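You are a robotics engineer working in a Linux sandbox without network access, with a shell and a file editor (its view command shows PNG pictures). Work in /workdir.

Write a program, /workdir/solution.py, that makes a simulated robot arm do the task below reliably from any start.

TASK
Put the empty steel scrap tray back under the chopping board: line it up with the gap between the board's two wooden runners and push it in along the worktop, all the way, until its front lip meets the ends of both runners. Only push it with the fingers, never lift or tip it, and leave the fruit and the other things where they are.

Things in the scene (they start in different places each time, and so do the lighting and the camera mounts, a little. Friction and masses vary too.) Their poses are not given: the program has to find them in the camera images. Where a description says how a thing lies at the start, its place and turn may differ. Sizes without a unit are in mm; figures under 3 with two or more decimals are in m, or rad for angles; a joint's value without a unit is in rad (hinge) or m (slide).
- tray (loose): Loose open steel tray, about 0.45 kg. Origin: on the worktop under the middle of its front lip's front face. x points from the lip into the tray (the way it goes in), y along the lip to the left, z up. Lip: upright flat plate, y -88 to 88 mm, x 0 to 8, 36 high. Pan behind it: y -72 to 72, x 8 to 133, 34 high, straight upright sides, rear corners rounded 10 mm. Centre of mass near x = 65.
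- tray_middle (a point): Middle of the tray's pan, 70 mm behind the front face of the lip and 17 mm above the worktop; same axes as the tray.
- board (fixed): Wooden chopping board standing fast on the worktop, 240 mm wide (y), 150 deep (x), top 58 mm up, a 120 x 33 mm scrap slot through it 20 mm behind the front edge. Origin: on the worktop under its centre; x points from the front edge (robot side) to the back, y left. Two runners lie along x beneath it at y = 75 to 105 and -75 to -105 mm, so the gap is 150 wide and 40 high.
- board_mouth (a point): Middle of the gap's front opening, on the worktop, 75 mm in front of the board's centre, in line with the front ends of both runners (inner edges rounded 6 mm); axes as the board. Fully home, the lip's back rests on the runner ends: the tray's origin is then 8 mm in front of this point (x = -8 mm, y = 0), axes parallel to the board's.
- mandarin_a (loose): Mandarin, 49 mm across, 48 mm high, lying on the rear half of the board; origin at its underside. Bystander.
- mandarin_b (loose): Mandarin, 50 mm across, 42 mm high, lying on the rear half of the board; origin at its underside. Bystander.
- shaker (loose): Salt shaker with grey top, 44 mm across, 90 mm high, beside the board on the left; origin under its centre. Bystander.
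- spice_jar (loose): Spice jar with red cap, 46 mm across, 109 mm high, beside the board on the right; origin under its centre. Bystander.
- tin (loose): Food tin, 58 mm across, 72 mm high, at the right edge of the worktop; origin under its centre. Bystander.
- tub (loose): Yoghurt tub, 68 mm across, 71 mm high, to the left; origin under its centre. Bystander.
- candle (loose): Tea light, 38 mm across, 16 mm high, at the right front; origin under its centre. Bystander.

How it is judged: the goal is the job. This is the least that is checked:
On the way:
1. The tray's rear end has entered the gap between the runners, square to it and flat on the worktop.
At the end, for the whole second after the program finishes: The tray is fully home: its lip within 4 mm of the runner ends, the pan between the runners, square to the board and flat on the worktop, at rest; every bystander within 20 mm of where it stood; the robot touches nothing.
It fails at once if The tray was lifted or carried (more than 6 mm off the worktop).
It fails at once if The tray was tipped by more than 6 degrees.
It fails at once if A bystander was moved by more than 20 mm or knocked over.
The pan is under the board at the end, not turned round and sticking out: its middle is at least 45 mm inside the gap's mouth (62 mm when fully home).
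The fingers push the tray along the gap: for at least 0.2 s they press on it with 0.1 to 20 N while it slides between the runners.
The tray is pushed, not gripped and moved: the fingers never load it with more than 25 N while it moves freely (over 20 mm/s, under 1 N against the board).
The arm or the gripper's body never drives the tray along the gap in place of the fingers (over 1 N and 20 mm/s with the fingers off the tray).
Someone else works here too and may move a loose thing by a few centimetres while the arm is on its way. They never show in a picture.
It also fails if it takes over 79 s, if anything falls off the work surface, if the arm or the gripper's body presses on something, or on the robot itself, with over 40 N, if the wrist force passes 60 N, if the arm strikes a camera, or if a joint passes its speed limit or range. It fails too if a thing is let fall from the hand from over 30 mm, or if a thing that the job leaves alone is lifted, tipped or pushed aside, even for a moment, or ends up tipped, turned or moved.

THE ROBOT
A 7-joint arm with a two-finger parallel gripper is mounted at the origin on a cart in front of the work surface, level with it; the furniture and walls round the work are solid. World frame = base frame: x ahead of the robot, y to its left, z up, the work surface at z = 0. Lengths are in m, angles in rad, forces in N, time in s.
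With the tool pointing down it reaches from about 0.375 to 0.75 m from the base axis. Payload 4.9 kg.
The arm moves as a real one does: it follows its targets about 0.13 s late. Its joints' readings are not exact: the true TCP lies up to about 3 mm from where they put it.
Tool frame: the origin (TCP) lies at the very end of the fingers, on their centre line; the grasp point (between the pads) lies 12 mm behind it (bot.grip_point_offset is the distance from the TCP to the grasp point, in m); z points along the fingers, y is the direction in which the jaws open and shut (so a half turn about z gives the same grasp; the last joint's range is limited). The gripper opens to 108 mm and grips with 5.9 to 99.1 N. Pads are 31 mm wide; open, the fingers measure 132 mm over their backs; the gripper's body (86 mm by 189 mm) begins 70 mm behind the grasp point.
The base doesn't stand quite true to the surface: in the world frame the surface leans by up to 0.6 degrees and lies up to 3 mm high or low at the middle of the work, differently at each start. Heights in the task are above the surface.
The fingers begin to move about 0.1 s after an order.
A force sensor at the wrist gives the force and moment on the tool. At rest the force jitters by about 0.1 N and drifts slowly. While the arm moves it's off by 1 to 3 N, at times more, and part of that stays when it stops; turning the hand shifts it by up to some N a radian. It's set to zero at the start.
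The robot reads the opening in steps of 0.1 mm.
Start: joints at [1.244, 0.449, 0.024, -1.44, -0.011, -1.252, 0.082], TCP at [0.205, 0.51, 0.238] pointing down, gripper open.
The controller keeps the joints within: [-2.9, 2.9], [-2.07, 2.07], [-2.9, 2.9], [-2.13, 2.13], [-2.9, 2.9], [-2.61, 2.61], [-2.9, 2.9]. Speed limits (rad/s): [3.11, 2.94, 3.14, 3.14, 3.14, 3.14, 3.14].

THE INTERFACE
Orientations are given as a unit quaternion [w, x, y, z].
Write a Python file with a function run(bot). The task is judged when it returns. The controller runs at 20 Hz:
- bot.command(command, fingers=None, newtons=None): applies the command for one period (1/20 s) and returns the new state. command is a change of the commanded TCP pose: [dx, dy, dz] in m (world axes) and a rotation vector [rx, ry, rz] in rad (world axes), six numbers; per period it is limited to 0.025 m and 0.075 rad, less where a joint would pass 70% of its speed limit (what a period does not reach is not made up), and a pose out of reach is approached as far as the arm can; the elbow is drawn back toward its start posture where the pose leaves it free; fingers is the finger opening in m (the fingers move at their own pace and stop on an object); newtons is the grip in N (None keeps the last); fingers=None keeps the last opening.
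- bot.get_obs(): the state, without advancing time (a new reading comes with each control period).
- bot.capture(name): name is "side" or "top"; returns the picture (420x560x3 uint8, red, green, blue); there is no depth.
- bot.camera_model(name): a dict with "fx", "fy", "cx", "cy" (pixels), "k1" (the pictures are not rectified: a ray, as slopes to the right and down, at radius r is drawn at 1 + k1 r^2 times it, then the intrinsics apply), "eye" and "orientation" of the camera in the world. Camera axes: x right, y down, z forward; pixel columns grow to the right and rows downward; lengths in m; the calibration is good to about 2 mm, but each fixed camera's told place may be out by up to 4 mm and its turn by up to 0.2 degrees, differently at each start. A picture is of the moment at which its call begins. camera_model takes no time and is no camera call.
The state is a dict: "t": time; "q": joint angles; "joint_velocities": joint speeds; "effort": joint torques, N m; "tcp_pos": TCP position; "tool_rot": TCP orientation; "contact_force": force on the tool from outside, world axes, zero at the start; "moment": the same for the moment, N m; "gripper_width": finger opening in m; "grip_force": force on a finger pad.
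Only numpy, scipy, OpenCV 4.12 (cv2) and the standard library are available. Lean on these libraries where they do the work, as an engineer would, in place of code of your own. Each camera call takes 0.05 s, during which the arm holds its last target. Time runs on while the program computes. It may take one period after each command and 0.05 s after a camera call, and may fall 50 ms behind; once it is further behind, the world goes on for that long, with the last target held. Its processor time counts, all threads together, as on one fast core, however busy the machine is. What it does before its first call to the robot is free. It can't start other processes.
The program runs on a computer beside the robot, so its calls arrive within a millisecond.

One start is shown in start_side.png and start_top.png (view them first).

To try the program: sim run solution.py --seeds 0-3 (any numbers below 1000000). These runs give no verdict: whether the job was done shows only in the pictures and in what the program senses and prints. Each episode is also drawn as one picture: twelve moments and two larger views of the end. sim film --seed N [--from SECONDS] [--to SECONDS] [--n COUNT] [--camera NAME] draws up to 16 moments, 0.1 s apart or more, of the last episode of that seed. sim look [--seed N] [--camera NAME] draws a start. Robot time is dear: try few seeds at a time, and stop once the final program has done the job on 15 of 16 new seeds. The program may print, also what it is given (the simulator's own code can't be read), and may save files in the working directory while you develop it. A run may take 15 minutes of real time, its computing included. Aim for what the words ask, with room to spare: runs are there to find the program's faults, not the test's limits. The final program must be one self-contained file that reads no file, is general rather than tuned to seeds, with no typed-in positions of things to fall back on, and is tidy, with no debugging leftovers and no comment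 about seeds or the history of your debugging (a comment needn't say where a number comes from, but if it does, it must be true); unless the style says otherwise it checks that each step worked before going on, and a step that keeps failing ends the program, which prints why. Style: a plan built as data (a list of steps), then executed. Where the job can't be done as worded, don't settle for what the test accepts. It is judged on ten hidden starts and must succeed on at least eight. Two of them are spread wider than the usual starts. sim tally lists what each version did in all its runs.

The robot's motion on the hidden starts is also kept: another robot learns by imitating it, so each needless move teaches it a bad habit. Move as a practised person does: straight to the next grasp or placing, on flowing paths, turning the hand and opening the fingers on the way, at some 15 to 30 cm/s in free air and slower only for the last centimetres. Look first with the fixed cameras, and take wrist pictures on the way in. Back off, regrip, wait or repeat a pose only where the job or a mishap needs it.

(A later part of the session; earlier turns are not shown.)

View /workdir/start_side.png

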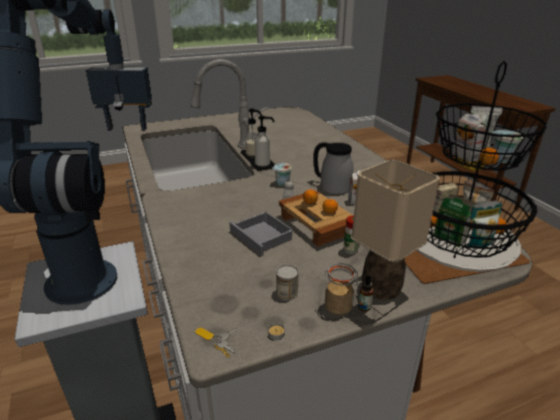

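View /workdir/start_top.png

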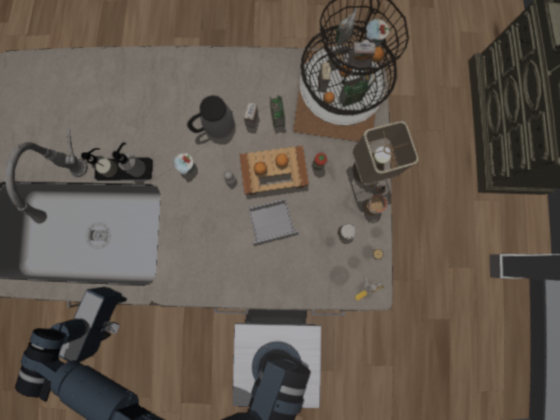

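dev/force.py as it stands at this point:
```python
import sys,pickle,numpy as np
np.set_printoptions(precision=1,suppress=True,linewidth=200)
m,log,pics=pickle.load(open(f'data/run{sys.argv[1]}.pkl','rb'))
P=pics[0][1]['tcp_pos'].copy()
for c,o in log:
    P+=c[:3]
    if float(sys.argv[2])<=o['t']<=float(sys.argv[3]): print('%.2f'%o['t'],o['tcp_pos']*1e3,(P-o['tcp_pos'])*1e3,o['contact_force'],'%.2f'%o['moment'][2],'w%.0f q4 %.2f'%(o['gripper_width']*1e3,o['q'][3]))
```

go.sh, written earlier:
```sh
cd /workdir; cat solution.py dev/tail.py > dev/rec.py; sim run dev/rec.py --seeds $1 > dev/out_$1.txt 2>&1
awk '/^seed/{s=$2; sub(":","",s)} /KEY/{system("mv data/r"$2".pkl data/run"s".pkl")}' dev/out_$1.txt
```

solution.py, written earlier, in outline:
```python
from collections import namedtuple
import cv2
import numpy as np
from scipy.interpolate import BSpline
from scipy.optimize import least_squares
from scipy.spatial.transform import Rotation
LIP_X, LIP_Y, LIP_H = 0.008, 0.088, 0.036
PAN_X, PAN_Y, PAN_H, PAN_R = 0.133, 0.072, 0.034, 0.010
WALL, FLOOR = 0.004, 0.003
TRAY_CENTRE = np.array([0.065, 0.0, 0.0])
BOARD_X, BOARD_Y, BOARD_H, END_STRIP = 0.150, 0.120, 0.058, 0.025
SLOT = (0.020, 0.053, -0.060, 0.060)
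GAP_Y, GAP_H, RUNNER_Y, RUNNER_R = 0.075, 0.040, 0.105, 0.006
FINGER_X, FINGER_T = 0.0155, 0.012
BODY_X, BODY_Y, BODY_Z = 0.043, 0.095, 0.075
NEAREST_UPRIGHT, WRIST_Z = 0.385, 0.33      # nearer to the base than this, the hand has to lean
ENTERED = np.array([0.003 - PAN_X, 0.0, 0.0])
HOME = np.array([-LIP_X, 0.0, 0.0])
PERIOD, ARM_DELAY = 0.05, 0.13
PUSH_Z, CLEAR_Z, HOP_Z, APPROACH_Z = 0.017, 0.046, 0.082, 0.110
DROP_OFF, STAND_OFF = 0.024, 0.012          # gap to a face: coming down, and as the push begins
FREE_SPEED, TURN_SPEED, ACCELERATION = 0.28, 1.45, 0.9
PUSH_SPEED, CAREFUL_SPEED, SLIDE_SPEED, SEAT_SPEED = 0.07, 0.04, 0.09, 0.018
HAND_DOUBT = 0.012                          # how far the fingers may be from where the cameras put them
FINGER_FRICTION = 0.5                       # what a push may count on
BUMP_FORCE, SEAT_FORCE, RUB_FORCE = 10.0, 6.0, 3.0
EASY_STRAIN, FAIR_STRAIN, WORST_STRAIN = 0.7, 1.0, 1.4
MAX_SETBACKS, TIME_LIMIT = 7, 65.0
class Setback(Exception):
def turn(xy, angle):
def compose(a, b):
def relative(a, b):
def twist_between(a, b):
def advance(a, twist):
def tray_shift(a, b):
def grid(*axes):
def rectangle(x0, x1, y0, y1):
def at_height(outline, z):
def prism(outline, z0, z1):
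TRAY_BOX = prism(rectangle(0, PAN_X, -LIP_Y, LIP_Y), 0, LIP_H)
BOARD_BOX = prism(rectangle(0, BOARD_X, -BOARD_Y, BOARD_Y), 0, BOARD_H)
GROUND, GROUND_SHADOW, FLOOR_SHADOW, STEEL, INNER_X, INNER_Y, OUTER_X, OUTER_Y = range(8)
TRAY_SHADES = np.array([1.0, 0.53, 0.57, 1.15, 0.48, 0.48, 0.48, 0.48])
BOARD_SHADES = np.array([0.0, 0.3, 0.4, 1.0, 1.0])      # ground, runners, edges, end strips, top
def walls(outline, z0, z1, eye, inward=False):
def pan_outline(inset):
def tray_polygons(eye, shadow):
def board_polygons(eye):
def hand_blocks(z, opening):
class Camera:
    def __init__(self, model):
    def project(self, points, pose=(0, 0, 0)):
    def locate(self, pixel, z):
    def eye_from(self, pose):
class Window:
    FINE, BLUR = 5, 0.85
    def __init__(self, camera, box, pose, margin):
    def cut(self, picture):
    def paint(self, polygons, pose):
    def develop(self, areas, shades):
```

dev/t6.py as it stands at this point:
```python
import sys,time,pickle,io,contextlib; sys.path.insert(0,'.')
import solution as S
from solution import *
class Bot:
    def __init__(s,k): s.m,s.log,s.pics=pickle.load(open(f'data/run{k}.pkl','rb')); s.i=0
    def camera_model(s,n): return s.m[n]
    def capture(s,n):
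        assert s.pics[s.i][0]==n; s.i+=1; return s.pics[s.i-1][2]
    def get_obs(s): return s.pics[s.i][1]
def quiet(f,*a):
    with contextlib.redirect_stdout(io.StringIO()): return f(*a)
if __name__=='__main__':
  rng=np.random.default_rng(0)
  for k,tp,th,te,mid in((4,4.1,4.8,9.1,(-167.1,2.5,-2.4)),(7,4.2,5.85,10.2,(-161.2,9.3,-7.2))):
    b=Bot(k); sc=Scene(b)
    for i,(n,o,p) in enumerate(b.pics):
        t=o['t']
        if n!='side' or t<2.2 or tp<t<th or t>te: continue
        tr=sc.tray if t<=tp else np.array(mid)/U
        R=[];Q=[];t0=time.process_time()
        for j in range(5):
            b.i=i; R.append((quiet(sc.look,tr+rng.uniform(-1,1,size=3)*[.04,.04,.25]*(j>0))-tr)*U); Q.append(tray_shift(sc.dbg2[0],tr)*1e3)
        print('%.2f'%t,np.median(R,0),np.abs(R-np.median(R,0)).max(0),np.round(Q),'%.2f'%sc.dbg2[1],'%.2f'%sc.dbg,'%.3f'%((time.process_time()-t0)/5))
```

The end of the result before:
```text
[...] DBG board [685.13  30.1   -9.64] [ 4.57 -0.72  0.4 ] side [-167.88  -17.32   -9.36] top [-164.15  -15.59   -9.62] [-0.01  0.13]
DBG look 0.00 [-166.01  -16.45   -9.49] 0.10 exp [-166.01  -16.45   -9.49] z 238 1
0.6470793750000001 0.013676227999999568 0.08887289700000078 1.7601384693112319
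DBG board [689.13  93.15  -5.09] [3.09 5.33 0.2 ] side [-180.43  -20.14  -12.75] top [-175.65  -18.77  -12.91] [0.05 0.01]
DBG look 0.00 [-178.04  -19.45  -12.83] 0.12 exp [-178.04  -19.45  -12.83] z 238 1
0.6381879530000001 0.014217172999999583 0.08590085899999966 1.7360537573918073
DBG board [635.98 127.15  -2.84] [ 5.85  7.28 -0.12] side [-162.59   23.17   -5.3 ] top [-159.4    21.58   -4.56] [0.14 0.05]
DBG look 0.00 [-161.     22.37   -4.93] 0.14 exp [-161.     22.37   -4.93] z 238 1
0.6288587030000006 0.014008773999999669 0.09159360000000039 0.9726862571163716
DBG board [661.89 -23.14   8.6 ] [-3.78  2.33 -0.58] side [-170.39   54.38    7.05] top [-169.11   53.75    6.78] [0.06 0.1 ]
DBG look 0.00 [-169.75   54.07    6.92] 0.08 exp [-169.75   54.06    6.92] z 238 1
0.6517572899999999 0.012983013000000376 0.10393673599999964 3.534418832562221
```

```bash
cd /workdir; bash dev/go.sh 0-3; cat dev/out_0-3.txt
```

```text
seed 0: ran (9.22 s, 0.38 s of it while the program computed)
  peaks (forces smoothed over 0.04 s; joint_speed as a share of its limit): {'wrist_N': 15.92, 'joint_speed': 0.19}
  printed:
    DBG board [697.6   37.76  -4.26] [-4.23  1.23  0.14] side [-168.2   -24.1    10.93] top [-167.69  -25.41   11.4 ] [ 0.03 -0.21]
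    DBG step reach lip [-8.  0.  0.] 0.475
    DBG look 2.12 [-167.94  -24.75   11.16] 0.07 exp [-167.94  -24.75   11.16] z 151 1
    DBG look 2.62 [-167.94  -24.75   11.16] 0.07 exp [-167.94  -24.75   11.16] z 116 1
    DBG look 2.98 [-167.94  -24.75   11.16] 0.12 exp [-167.94  -24.75   11.16] z 86 1
    DBG look 3.23 [-168.2   -24.97   11.44] 0.10 exp [-167.94  -24.75   11.16] z 59 1
    DBG look 3.52 [-168.14  -24.83   11.33] 0.11 exp [-167.94  -24.75   11.16] z 31 1
    DBG step push_home lip [-8.  0.  0.] 3.725
    DBG entry [-168.17  -24.9    11.39] 0.39338704458558726
    DBG seated [0.57 0.39 0.06]
    DBG step withdraw lip [-8.  0.  0.] 7.075
    DBG look 7.78 [-6.12 -2.63 -0.29] 0.06 exp [-8.  0.  0.] z 86 1
    The tray is home.
    KEY 40835
seed 1: ran (8.85 s, 0.35 s of it while the program computed)
  peaks (forces smoothed over 0.04 s; joint_speed as a share of its limit): {'wrist_N': 14.31, 'joint_speed': 0.17}
  printed:
    DBG board [618.6  173.44  10.35] [  5.64 -15.17   0.18] side [-173.05   -5.19   -3.08] top [-171.85   -8.76   -2.53] [-0.15  0.17]
    DBG step reach lip [-8.  0.  0.] 0.45
    DBG look 1.70 [-172.59   -6.84   -2.86] 0.13 exp [-172.45   -6.97   -2.8 ] z 162 1
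    DBG look 2.15 [-172.45   -6.97   -2.8 ] 0.13 exp [-172.45   -6.97   -2.8 ] z 125 1
    DBG look 2.50 [-172.45   -6.97   -2.8 ] 0.14 exp [-172.45   -6.97   -2.8 ] z 91 1
    DBG look 2.75 [-173.23   -6.76   -2.39] 0.11 exp [-172.45   -6.97   -2.8 ] z 61 1
    DBG look 3.05 [-173.37   -6.63   -2.5 ] 0.13 exp [-172.45   -6.97   -2.8 ] z 32 1
    DBG step push_home lip [-8.  0.  0.] 3.25
    DBG entry [-173.3    -6.7    -2.45] 0.4813255265290894
    DBG seated [ 1.95 -0.06 -0.12]
    DBG step withdraw lip [-8.  0.  0.] 6.7
    DBG look 7.40 [-8.92  0.55  0.56] 0.14 exp [-8.  0.  0.] z 87 1
    The tray is home.
    KEY 74173
seed 2: ran (12.02 s, 0.42 s of it while the program computed)
  peaks (forces smoothed over 0.04 s; joint_speed as a share of its limit): {'wrist_N': 12.61, 'joint_speed': 0.39}
  printed:
    DBG board [644.14 -32.61  -9.52] [-0.35  5.86  0.23] side [-169.02   34.16  -12.57] top [-167.35   36.38  -12.78] [-0.01 -0.45]
    DBG step reach right wall [-169.15   14.96   -7.92] 0.525
    DBG look 2.27 [-168.18   35.27  -12.68] 0.17 exp [-168.18   35.27  -12.68] z 147 1
    DBG look 2.73 [-168.18   35.27  -12.68] 0.22 exp [-168.18   35.27  -12.68] z 116 1
    DBG look 3.08 [-167.89   36.3   -13.16] 0.23 exp [-168.18   35.27  -12.68] z 87 1
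    DBG step line_up right wall [-169.15   14.96   -7.92] 3.725
    DBG step reach lip [-8.  0.  0.] 4.275
    DBG look 5.03 [-170.34   20.3    -8.55] 0.28 exp [-169.15   14.96   -7.92] z 80 1
    DBG look 5.53 [-170.06   20.29   -8.74] 0.21 exp [-169.15   14.96   -7.92] z 82 1
    DBG look 5.88 [-170.64   19.15   -7.97] 0.18 exp [-169.15   14.96   -7.92] z 76 1
    DBG look 6.12 [-171.08   19.9    -8.29] 0.19 exp [-169.15   14.96   -7.92] z 59 1
    DBG look 6.42 [-171.07   20.13   -8.38] 0.17 exp [-169.15   14.96   -7.92] z 31 1
    DBG step push_home lip [-8.  0.  0.] 6.625
    DBG entry [-171.07   20.01   -8.33] 0.35806426322623136
    DBG seated [-0.58 -4.9   0.06]
    DBG step withdraw lip [-8.  0.  0.] 9.875
    DBG look 10.57 [-6.75  1.44  0.02] 0.06 exp [-8.  0.  0.] z 86 1
    The tray is home.
    KEY 81632
seed 3: ran (12.4 s, 0.35 s of it while the program computed)
  peaks (forces smoothed over 0.04 s; joint_speed as a share of its limit): {'wrist_N': 15.3, 'joint_speed': 0.34}
  printed:
    DBG board [651.98  11.39   1.89] [-1.67 -6.59  0.11] side [-176.21  -10.64   -9.67] top [-176.06  -13.11  -10.08] [0.07 0.12]
    DBG step reach left wall [-176.85    8.59   -4.94] 0.45
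    DBG look 2.10 [-176.13  -11.88   -9.87] 0.19 exp [-176.13  -11.88   -9.87] z 151 1
    DBG look 2.60 [-176.21  -11.83   -9.85] 0.20 exp [-176.13  -11.88   -9.87] z 116 1
    DBG look 2.95 [-176.12  -11.81   -9.86] 0.42 exp [-176.13  -11.88   -9.87] z 85 1
    DBG step line_up left wall [-176.85    8.59   -4.94] 3.6
    DBG step reach lip [-8.  0.  0.] 4.3
    DBG look 5.05 [-176.49    5.61   -5.37] 0.45 exp [-176.85    8.59   -4.94] z 80 1
    DBG look 5.55 [-177.41    3.82   -5.34] 0.30 exp [-176.85    8.59   -4.94] z 82 1
    DBG look 5.90 [-177.55    4.05   -5.93] 0.22 exp [-176.85    8.59   -4.94] z 76 1
    DBG look 6.20 [-177.21    3.29   -5.2 ] 0.18 exp [-176.85    8.59   -4.94] z 54 1
    DBG look 6.45 [-177.25    3.46   -5.22] 0.16 exp [-176.85    8.59   -4.94] z 31 1
    DBG step push_home lip [-8.  0.  0.] 6.65
    DBG entry [-177.23    3.37   -5.21] 0.24001666970061677
    DBG seated [ 3.33  5.21 -0.05]
    DBG step withdraw lip [-8.  0.  0.] 10.25
    DBG look 10.95 [-1.54  7.24 -2.89] 0.54 exp [-8.  0.  0.] z 86 1
    The tray is home.
    KEY 23304
seed 0 drawn, picture: /workdir/pics/film_14_0.png
seed 1 drawn, picture: /workdir/pics/film_14_1.png
seed 2 drawn, picture: /workdir/pics/film_14_2.png
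seed 3 drawn, picture: /workdir/pics/film_14_3.png
4 run
```

View /workdir/pics/film_14_3.png

```bash
cd /workdir; cat > dev/ends.py <<'E'
import sys,pickle,numpy as np,cv2
sys.path.insert(0,'.')
from solution import *
L=[]
for k in sys.argv[1:]:
    m,log,pics=pickle.load(open(f'data/run{k}.pkl','rb'))
    cam=Camera(m['side']); o=pics[-1][1]
    u,v=np.int32(cam.project(np.array([[.085,0,.025]]),planar_pose(o))[0])
    p=pics[-1][2][v-35:v+35,u-40:u+40]
    c=cv2.resize((255*(p/255.)**.7*1.2).clip(0,255).astype(np.uint8),None,fx=6,fy=6,interpolation=cv2.INTER_CUBIC); cv2.putText(c,k,(2,25),0,.9,(255,0,0),2); L.append(c)
L+=[L[0]*0]*(-len(L)%4)
cv2.imwrite('dev/S.png',np.vstack([np.hstack(L[i:i+4]) for i in range(0,len(L),4)])[...,::-1])
E
python3 dev/ends.py 0 1 2 3; python3 dev/force.py 3 6.5 10.5 | awk 'NR%2==0'; python3 dev/force.py 2 0 6.7
```

View /workdir/dev/S.png

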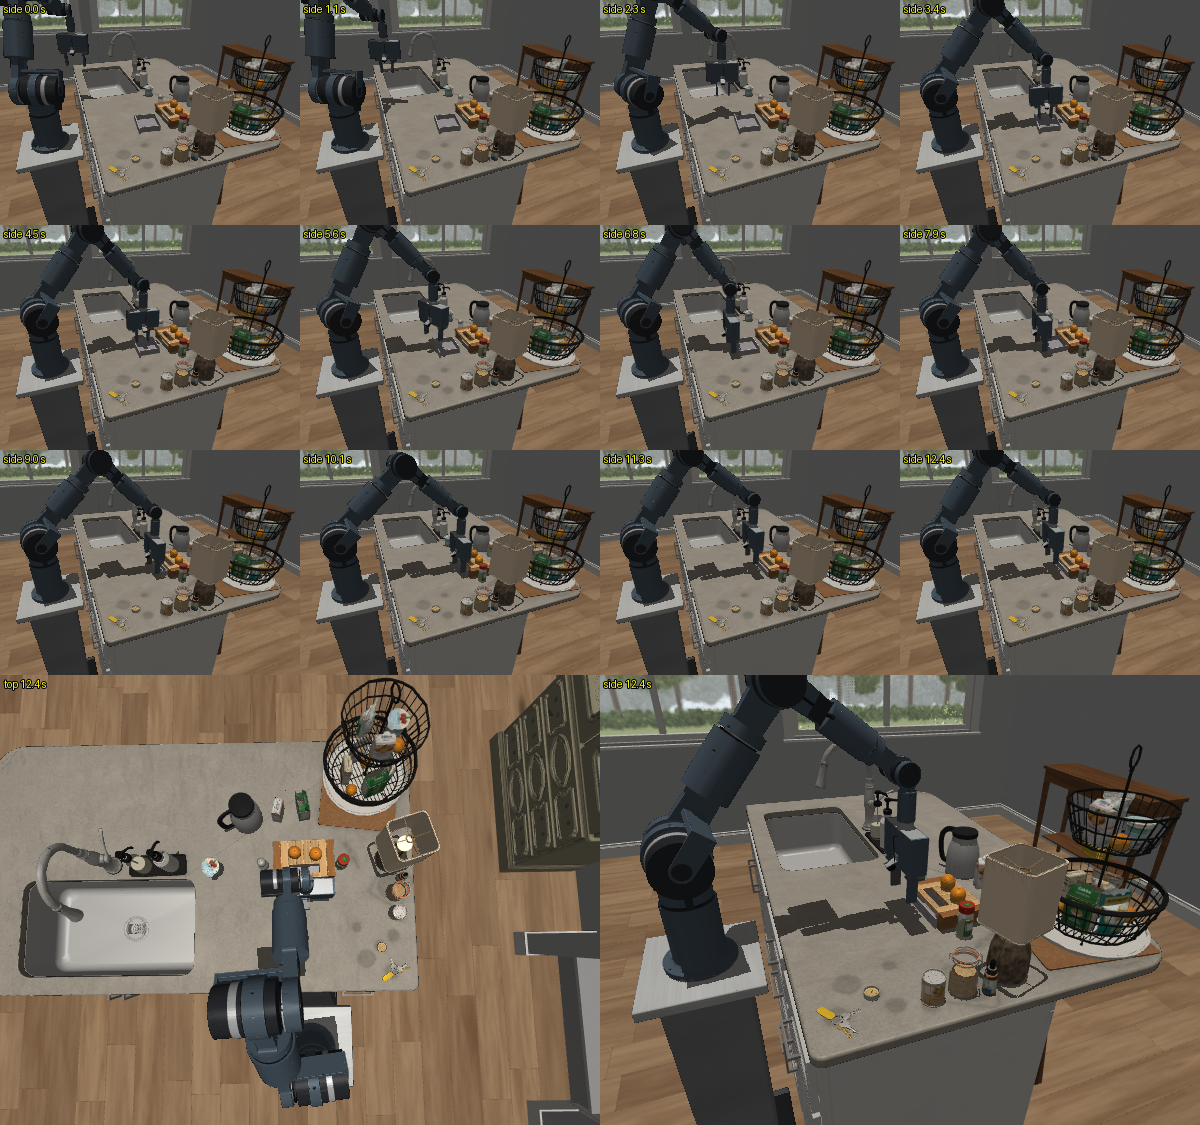

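```text
6.60 [439.6  16.   21.8] [ 6.6 -0.3 -4.7] [-0.6 -1.   0.7] -0.02 w106 q4 -1.91
6.70 [444.3  16.   18.3] [ 5.9 -0.5 -1.3] [-0.  -0.5 -0.4] -0.00 w106 q4 -1.90
6.80 [449.8  15.7  17.2] [ 7.4 -0.6 -0.2] [-0.1 -1.3 -0.7] -0.01 w106 q4 -1.89
6.90 [456.5  15.3  17.4] [ 7.6 -0.9 -0.4] [ 0.2 -1.1 -0.8] -0.01 w106 q4 -1.87
7.00 [463.2  14.8  17.3] [ 7.9 -1.  -0.4] [-0.3 -0.9  1.3] -0.07 w106 q4 -1.86
7.10 [469.8  14.1  17.2] [ 8.1 -0.9 -0.2] [-0.8 -0.7  1.1] -0.03 w106 q4 -1.84
7.20 [476.9  13.5  17.2] [ 8.  -0.8 -0.2] [-1.4 -1.3  1. ] -0.03 w106 q4 -1.82
7.30 [483.8  12.9  17.2] [ 7.7 -0.6 -0.2] [-1.2 -1.3  0.8] -0.03 w106 q4 -1.81
7.40 [490.5  12.5  17.1] [ 6.1 -0.5 -0.1] [-1.3 -1.2  0.6] -0.03 w106 q4 -1.79
7.50 [495.7  12.2  17. ] [ 4.8 -0.3 -0.1] [-0.4 -1.2  1.2] -0.03 w106 q4 -1.78
7.60 [499.8  12.   17.1] [ 4.7 -0.2 -0.1] [-1.4 -1.5  0.9] -0.03 w106 q4 -1.77
7.70 [503.8  12.   17.1] [ 4.7 -0.2 -0.1] [-1.1 -1.6 -0.3] -0.02 w106 q4 -1.76
7.80 [507.9  12.1  17.2] [ 4.6 -0.2 -0.2] [-1.4 -2.1  0.1] -0.02 w106 q4 -1.75
7.90 [511.9  12.1  17.2] [ 4.6 -0.  -0.2] [-1.8 -1.3  1.5] -0.00 w106 q4 -1.74
8.00 [515.9  12.2  17.2] [ 4.6 -0.  -0.2] [-1.7 -1.1  1.5] -0.01 w106 q4 -1.73
8.10 [519.9  12.3  17.2] [ 5.5 -0.  -0.2] [-1.3 -1.2  1.4] -0.02 w106 q4 -1.72
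8.20 [524.7  12.5  17.2] [ 7.   0.  -0.3] [-2.2 -1.5  1.1] -0.01 w106 q4 -1.70
8.30 [531.   12.8  17.3] [ 9.1  0.1 -0.3] [-2.4 -0.8  2.5] 0.00 w106 q4 -1.69
8.40 [538.9  13.   17.3] [10.1  0.1 -0.3] [-2.  -2.1  1.9] -0.01 w106 q4 -1.66
8.50 [547.8  13.3  17.1] [10.2  0.1 -0.1] [-1.1 -1.3  1.6] -0.01 w106 q4 -1.64
8.60 [556.7  13.5  17. ] [10.3  0.2 -0. ] [-1.1 -0.9  1.7] -0.02 w106 q4 -1.61
8.70 [565.6  13.8  17. ] [10.4  0.2 -0. ] [-1.4 -1.   1.3] -0.01 w106 q4 -1.58
8.80 [574.6  14.1  17. ] [10.4  0.2 -0.1] [-1.8 -1.   1.4] -0.01 w106 q4 -1.56
8.90 [583.6  14.4  17.1] [10.4  0.2 -0.1] [-1.  -1.8  0.8] -0.01 w106 q4 -1.53
9.00 [592.6  14.7  17.1] [10.4  0.2 -0.1] [-0.5 -1.7  1.1] -0.01 w106 q4 -1.50
9.10 [601.6  15.   17.1] [ 9.1  0.1 -0.1] [-0.2 -0.8  1.1] -0.02 w106 q4 -1.47
9.20 [609.4  15.3  16.9] [6.2 0.  0.1] [-0.7 -1.1  1. ] -0.01 w106 q4 -1.45
9.30 [614.6  15.4  16.8] [4.2 0.  0.2] [-1.3 -1.4  1.7] -0.01 w106 q4 -1.43
9.40 [618.   15.5  16.8] [ 2.8 -0.   0.2] [-0.8 -1.3 -0.7] -0.01 w106 q4 -1.42
9.50 [620.2  15.7  17. ] [ 2.3 -0.1  0. ] [-0.5 -1.6 -0.5] -0.01 w106 q4 -1.41
9.60 [622.2  15.7  17.2] [ 2.2 -0.1 -0.2] [-1.  -1.3 -0.6] -0.02 w106 q4 -1.41
9.70 [624.1  15.8  17.3] [ 2.  -0.2 -0.3] [-1.1 -1.3 -1. ] -0.01 w106 q4 -1.40
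9.80 [625.9  15.8  17.2] [ 2.1 -0.1 -0.3] [-1.1 -1.   0. ] -0.01 w106 q4 -1.40
9.90 [627.7  15.8  17.3] [ 2.  -0.  -0.3] [-1.1 -1.3  0.7] -0.01 w106 q4 -1.39
10.00 [629.5  15.9  17.3] [ 2.  -0.1 -0.3] [-1.4 -1.2  0.4] -0.00 w106 q4 -1.39
10.10 [631.4  15.9  17.3] [ 2.  -0.  -0.3] [-1.  -0.8  1.3] -0.01 w106 q4 -1.38
10.20 [631.6  15.9  17.3] [ 3.5  0.  -0.3] [-9.4  0.   9.1] -0.25 w106 q4 -1.38
10.30 [631.6  15.9  17. ] [-4.2 -0.1  0.4] [-4.9 -1.4  5.5] -0.20 w106 q4 -1.38
10.40 [628.6  15.7  16.3] [-11.9  -0.2   4.4] [ 1.2 -0.8 -1. ] -0.01 w106 q4 -1.39
10.50 [617.9  15.3  18.9] [-15.7  -0.3  15.7] [-0.3 -1.  -0.6] -0.02 w106 q4 -1.43
0.57 [205.4 510.2 238.5] [ 1.1 -1.9 -0.5] [-0.1  0.2  0.1] -0.00 w108 q4 -1.44
0.62 [205.5 510.2 238.5] [ 3.3 -5.6 -1.5] [-0.4  0.7  0.4] 0.00 w108 q4 -1.44
0.68 [206.1 509.2 238.2] [  6.1 -10.3  -2.5] [-0.5  1.6  0.1] 0.02 w105 q4 -1.44
0.72 [207.8 506.2 237.1] [  9.1 -14.8  -3.3] [-1.   0.9  0.5] -0.00 w99 q4 -1.45
0.78 [210.7 500.9 235.6] [ 11.9 -18.9  -4.1] [-1.   0.5  0.8] -0.01 w93 q4 -1.47
0.82 [215.1 493.8 233.8] [ 14.4 -23.   -5.1] [-0.1  1.1  1.3] 0.00 w87 q4 -1.48
0.88 [220.6 485.  231.8] [ 16.  -25.9  -5.9] [1.1 0.6 0.7] -0.00 w80 q4 -1.50
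0.93 [227.1 474.7 229.5] [ 16.7 -27.4  -6.5] [-0.6  0.5  1. ] -0.00 w74 q4 -1.53
0.97 [234.1 463.4 227. ] [ 16.8 -27.7  -6.9] [-0.2  0.5  2.1] 0.00 w67 q4 -1.55
1.02 [241.4 451.8 224.4] [ 16.7 -27.8  -7.2] [ 0.3 -0.1  1. ] -0.00 w62 q4 -1.57
1.07 [248.7 440.  221.7] [ 16.5 -27.7  -7.5] [-0.2 -0.9  0.5] -0.01 w61 q4 -1.60
1.12 [255.9 428.3 218.9] [ 16.5 -27.6  -7.6] [0.  0.1 0.5] -0.00 w60 q4 -1.62
1.18 [263.1 416.6 216. ] [ 16.5 -27.6  -7.7] [-1.2 -0.5 -0.2] -0.00 w60 q4 -1.64
1.23 [270.2 405.  213.1] [ 16.4 -27.7  -7.8] [-1.1 -1.3  0.2] 0.00 w60 q4 -1.66
1.27 [277.4 393.3 210.1] [ 16.4 -27.6  -7.8] [-0.9 -1.4  1.2] -0.00 w60 q4 -1.68
1.32 [284.5 381.6 207.2] [ 16.5 -27.7  -7.9] [-0.3 -1.2 -0.9] -0.01 w60 q4 -1.70
1.38 [291.6 370.  204.2] [ 16.5 -27.6  -7.9] [-0.1 -1.1 -1.3] -0.00 w60 q4 -1.72
1.43 [298.7 358.3 201.1] [ 16.5 -27.6  -7.9] [ 0.  -1.1 -1.6] 0.01 w60 q4 -1.73
1.48 [305.8 346.7 198.1] [ 16.5 -27.6  -8. ] [ 0.7  0.2 -1.8] -0.01 w60 q4 -1.75
1.52 [313.  335.  195.1] [ 16.5 -27.6  -8. ] [ 0.8  0.4 -1.7] -0.01 w60 q4 -1.76
1.57 [320.1 323.3 192. ] [ 16.5 -27.6  -8. ] [-0.5  1.1  0.2] -0.01 w60 q4 -1.77
1.62 [327.2 311.7 188.9] [ 16.5 -27.6  -8.1] [ 0.5 -0.4 -1.1] -0.00 w60 q4 -1.79
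1.68 [334.3 300.1 185.9] [ 16.5 -27.6  -8.2] [ 0.4  0.2 -0.6] -0.00 w60 q4 -1.80
1.73 [341.4 288.5 183. ] [ 16.5 -27.6  -8.6] [ 0.2 -1.  -0.8] -0.00 w60 q4 -1.81
1.77 [348.6 276.9 180.2] [ 16.4 -27.7  -8.9] [-0.1 -0.5 -0.2] -0.00 w60 q4 -1.81
1.82 [355.8 265.4 177.1] [ 16.4 -27.7  -9.1] [ 0.9  0.4 -1.1] 0.01 w60 q4 -1.82
1.88 [362.9 253.7 173.9] [ 16.4 -27.7  -9.2] [-0.2 -0.6  1.1] 0.00 w60 q4 -1.83
1.93 [370.  242.1 170.7] [ 16.4 -27.7  -9.3] [-1.9 -0.4  0.4] 0.01 w60 q4 -1.83
1.98 [377.1 230.5 167.4] [ 16.4 -27.7  -9.4] [-1.3  1.  -1.1] 0.00 w60 q4 -1.84
2.02 [384.2 218.9 164.1] [ 16.4 -27.7  -9.5] [-0.8  1.4 -0.4] -0.01 w60 q4 -1.84
2.08 [391.3 207.3 160.8] [ 16.3 -27.6  -9.5] [ 0.7 -0.  -1. ] 0.00 w60 q4 -1.84
2.12 [398.4 195.7 157.4] [ 16.3 -27.6  -9.6] [-0.5  0.5 -0.3] 0.00 w60 q4 -1.84
2.17 [405.4 184.1 154. ] [ 16.4 -27.5  -9.7] [ 0.2  1.6 -0.1] -0.01 w60 q4 -1.84
2.23 [412.  172.3 150.3] [ 16.8 -27.3  -9.6] [-0.2  1.3 -0.8] -0.00 w60 q4 -1.84
2.27 [418.8 160.5 146.6] [ 17.1 -27.1  -9.6] [ 0.8 -0.5  0.1] 0.00 w60 q4 -1.84
2.38 [431.5 139.1 140. ] [ 11.5 -17.2  -6.7] [ 0.1 -1.3 -0.6] -0.00 w60 q4 -1.84
2.42 [435.6 131.5 137.5] [ 14.4 -21.1  -8. ] [-1.   1.7  0.7] -0.00 w60 q4 -1.83
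2.48 [440.9 123.3 135.1] [ 16.1 -24.4  -9.4] [-1.6  0.5  0.3] -0.00 w60 q4 -1.83
2.52 [447.4 113.7 132.1] [ 16.6 -26.2 -10.4] [-0.6  0.1  1. ] 0.00 w60 q4 -1.82
2.58 [454.2 102.8 128.6] [ 16.8 -26.8 -10.9] [-0.2  0.6  1.7] -0.01 w60 q4 -1.82
2.62 [461.2  91.4 124.7] [ 16.8 -26.7 -11.2] [-0.3 -0.3  0.4] -0.00 w60 q4 -1.81
2.67 [468.1  79.7 120.6] [ 16.8 -26.4 -11.5] [-1.2  0.4 -0.8] -0.01 w60 q4 -1.80
2.73 [475.1  68.2 116.4] [ 16.8 -26.2 -11.8] [ 0.9  1.3 -1.2] -0.00 w60 q4 -1.79
2.83 [487.3  47.1 108.1] [ 11.4 -16.3  -8.3] [-0.6 -1.7 -1.8] 0.00 w60 q4 -1.77
2.88 [491.2  39.6 104.9] [ 14.3 -19.9 -10.2] [-1.3  0.7 -0.3] -0.01 w60 q4 -1.76
2.92 [496.4  32.  101.8] [ 15.8 -23.3 -12.7] [-1.4  2.   0.2] -0.01 w60 q4 -1.75
2.98 [502.9  23.   97.9] [ 15.8 -24.9 -14.9] [-0.   0.1  1.1] 0.01 w60 q4 -1.74
3.02 [509.6  12.9  92.9] [ 14.1 -23.  -15.8] [ 0.4 -0.3  0.4] 0.00 w60 q4 -1.73
3.08 [515.9   2.4  87. ] [ 11.5 -18.5 -15.9] [ 0.3 -0.6  0.1] -0.00 w60 q4 -1.71
3.17 [524.  -13.8  75.2] [  5.2  -5.3 -10. ] [ 0.9 -2.3 -0.7] -0.00 w60 q4 -1.70
3.23 [525.7 -17.6  71. ] [  3.5  -1.8 -15. ] [ 0.1 -2.   0.2] 0.00 w60 q4 -1.69
3.27 [527.8 -19.3  66.4] [  1.3  -0.3 -17.8] [ 0.1 -0.8  0. ] -0.00 w60 q4 -1.69
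3.33 [529.8 -19.6  60.3] [ -0.8  -0.4 -18. ] [ 1.1 -1.2  1. ] 0.00 w60 q4 -1.70
3.38 [530.1 -19.3  53.2] [ -1.3  -1.2 -15.8] [-0.1 -0.4  1.1] 0.00 w60 q4 -1.70
3.42 [529.3 -19.2  46.1] [ -0.8  -1.9 -12.9] [-0.4 -0.  -0.2] -0.00 w60 q4 -1.71
3.48 [528.6 -19.3  39.9] [ -0.3  -2.6 -10.6] [-0.8  0.2 -0.6] 0.00 w60 q4 -1.71
3.52 [528.2 -19.8  34.9] [-0.3 -3.1 -9.5] [ 0.4  0.3 -0.1] -0.01 w60 q4 -1.71
3.58 [528.  -20.6  30.8] [-0.8 -3.8 -9. ] [0.5 0.5 0.4] -0.00 w60 q4 -1.72
3.62 [527.9 -21.7  27. ] [-1.6 -4.8 -8.4] [ 0.1 -0.8 -0. ] 0.00 w60 q4 -1.72
3.67 [527.4 -23.3  23.5] [-2.5 -6.5 -6.5] [-0.3 -0.7  0.4] 0.00 w60 q4 -1.73
3.73 [526.5 -25.4  20.4] [-1.8 -4.9 -3.4] [-0.4 -0.2  0.1] 0.00 w60 q4 -1.73
3.77 [525.3 -27.9  18.3] [-1.6 -5.  -1.3] [-0.8  0.5 -0.4] 0.01 w60 q4 -1.73
3.83 [524.4 -30.1  17.3] [-2.  -6.  -0.3] [-0.1  0.2  0.3] 0.01 w60 q4 -1.74
3.88 [523.6 -32.4  16.7] [-2.5 -7.   0.2] [0.  0.7 0.5] 0.00 w60 q4 -1.74
3.92 [522.6 -35.2  16.6] [-2.3 -7.6  0.4] [0.4 0.9 0.5] -0.01 w60 q4 -1.74
3.98 [521.5 -38.3  16.7] [-1.  -8.3  0.3] [-0.   0.7  0.1] 0.00 w60 q4 -1.75
4.03 [520.7 -41.9  16.9] [ 0.1 -8.3  0.1] [ 0.2 -0.1 -0.5] -0.01 w60 q4 -1.75
4.08 [520.6 -45.5  17.1] [ 0.5 -7.3 -0.1] [ 0.8  5.3 -1.7] -0.27 w60 q4 -1.75
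4.12 [521.  -48.7  17.2] [ 0.3 -6.1 -0.2] [-0.2  0.1 -0.5] -0.02 w60 q4 -1.75
4.17 [521.3 -51.7  17.1] [ 0.2 -4.6 -0.2] [-1.2  1.6  0.6] 0.03 w60 q4 -1.75
4.22 [521.5 -54.   17.1] [ 0.1 -3.4 -0.1] [0.5 1.4 1.3] -0.01 w60 q4 -1.75
4.28 [521.5 -55.8  17. ] [ 0.1 -2.4 -0. ] [0.6 1.3 1.4] -0.01 w60 q4 -1.75
4.33 [521.6 -57.1  16.9] [0.9 1.8 1.4] [1.  0.6 1. ] -0.01 w60 q4 -1.75
4.38 [521.5 -57.4  17.1] [2.2 5.7 5.2] [ 0.  -0.3 -0.9] -0.01 w60 q4 -1.75
4.42 [521.4 -56.4  18.2] [ 3.2  7.6 11.3] [-0.8 -0.8 -1.1] 0.01 w60 q4 -1.75
4.47 [521.8 -54.   21.2] [ 3.4  6.8 18.1] [-1.1  0.4 -1. ] 0.00 w60 q4 -1.74
4.53 [522.6 -50.9  27. ] [ 2.7  4.1 21.8] [-1.3  0.4 -0.9] 0.00 w60 q4 -1.74
4.58 [523.6 -48.2  35.2] [ 1.4  1.7 20.7] [ 0.4  1.2 -0.5] -0.00 w60 q4 -1.73
4.62 [524.8 -46.4  44.2] [-1.2  1.  18.1] [ 0.2 -0.5  0.9] 0.01 w60 q4 -1.73
4.67 [525.4 -45.3  52.7] [-4.3  2.  14.8] [0.7 0.  1.7] 0.02 w60 q4 -1.72
4.72 [524.8 -44.5  60. ] [-6.9  3.9 11.6] [ 1.4 -0.6  1.4] 0.01 w60 q4 -1.72
4.78 [522.8 -43.   65.9] [-8.5  5.3  8.7] [ 1.4 -0.4 -0.2] 0.01 w60 q4 -1.72
4.83 [520.5 -41.1  70.7] [-9.8  6.3  6. ] [1.  0.6 0.1] 0.00 w63 q4 -1.72
4.88 [517.5 -38.7  74.4] [-10.3   6.9   4. ] [ 1.2 -0.8  0.9] -0.00 w68 q4 -1.72
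4.92 [513.8 -35.9  77. ] [-10.3   7.1   2.6] [-0.9 -1.  -0.2] -0.01 w74 q4 -1.73
4.97 [510.1 -32.8  78.8] [-10.1   6.9   1.7] [-0.9 -1.  -1.5] -0.01 w81 q4 -1.73
5.03 [506.4 -29.6  80.1] [-10.    6.8   1. ] [-0.3 -0.9 -0.7] -0.00 w87 q4 -1.74
5.12 [499.2 -24.2  81.8] [-6.5  4.4 -0.3] [-0.7 -1.5 -0.3] -0.01 w100 q4 -1.75
5.17 [497.1 -22.1  82.2] [-8.   5.2 -0.4] [-0.1 -1.2 -0.7] -0.00 w104 q4 -1.75
5.22 [494.6 -19.5  82.4] [-9.1  5.6 -0.4] [ 0.4 -0.6 -0.9] -0.00 w105 q4 -1.76
5.28 [491.2 -17.   82.5] [-9.3  6.  -0.5] [ 0.5 -0.5  0.3] -0.01 w106 q4 -1.76
5.33 [487.6 -14.4  82.6] [-9.2  6.3 -0.8] [ 0.4 -0.2 -0.7] -0.02 w106 q4 -1.77
5.38 [484.  -11.6  82.7] [-9.1  6.5 -1.2] [-0.9  0.4 -0.7] -0.02 w106 q4 -1.78
5.42 [480.4  -8.6  82.7] [-9.   6.4 -1.5] [-1.   0.2  0.2] -0.01 w106 q4 -1.78
5.47 [477.   -5.6  82.5] [-9.   6.2 -1.9] [-0.5 -1.2 -0.2] -0.01 w106 q4 -1.79
5.53 [473.5  -2.7  82.1] [-9.   6.1 -2.4] [-2.6 -0.8  0.2] -0.02 w106 q4 -1.80
5.62 [467.3   2.4  81.4] [-6.1  3.8 -2.8] [-1.5 -0.4  0.3] -0.01 w106 q4 -1.81
5.67 [465.4   4.4  81.1] [-7.5  4.5 -3.9] [-0.2 -1.3 -0.4] -0.01 w106 q4 -1.81
5.72 [463.3   6.8  80.4] [-8.5  4.8 -5. ] [ 0.1 -1.3  1.1] -0.01 w106 q4 -1.82
5.78 [460.4   9.1  79.2] [-8.8  5.  -6. ] [-0.6 -1.5  1.2] -0.02 w106 q4 -1.83
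5.83 [457.2  11.4  77.6] [-8.5  5.  -7.3] [-0.9 -0.5  0.1] -0.01 w106 q4 -1.83
5.88 [454.1  13.9  75.5] [-8.   4.7 -9. ] [-0.7 -2.3  0.8] -0.01 w106 q4 -1.84
5.97 [448.7  18.3  70.3] [-4.8  2.2 -8.7] [-2.2  0.1 -0.4] -0.01 w106 q4 -1.85
6.03 [447.2  19.8  67.8] [ -4.8   2.  -12.8] [-1.6 -0.3  1.4] -0.02 w106 q4 -1.86
6.08 [446.2  21.2  64.2] [ -4.1   0.8 -16.4] [-2.3 -0.5  2.1] -0.03 w106 q4 -1.86
6.12 [445.1  22.1  59. ] [ -2.9  -0.1 -17.2] [-1.4 -0.4  1. ] -0.03 w106 q4 -1.87
6.22 [442.9  22.8  46.9] [ -0.4  -1.  -10. ] [-1.9 -0.4 -0.8] -0.02 w106 q4 -1.88
6.28 [442.5  22.9  42.5] [ 0.6 -1.2 -9.7] [-1.9 -1.5 -0.3] -0.02 w106 q4 -1.89
6.33 [442.9  22.5  38.6] [ 0.9 -1.1 -9.7] [-1.5 -0.3  0. ] -0.02 w106 q4 -1.89
6.38 [443.6  22.   34.8] [ 1.3 -0.9 -9.7] [-1.6 -0.  -0.1] -0.02 w106 q4 -1.89
6.42 [444.3  21.6  30.8] [ 2.3 -1.  -9.4] [-1.5 -0.9 -0.1] -0.02 w106 q4 -1.89
6.53 [445.7  20.8  23.6] [ 3.4 -1.  -5.2] [-0.8 -1.1 -0.8] -0.02 w106 q4 -1.89
6.58 [446.1  20.3  21.2] [ 6.5 -1.6 -4.2] [-1.8 -0.9 -0.9] -0.02 w106 q4 -1.89
6.62 [447.9  19.8  19.3] [ 5.6 -1.4 -2.4] [-2.3 -1.2 -0.2] -0.02 w106 q4 -1.89
6.67 [450.6  19.1  18. ] [ 5.5 -1.5 -1. ] [-1.5 -0.8 -1. ] -0.01 w106 q4 -1.88
```

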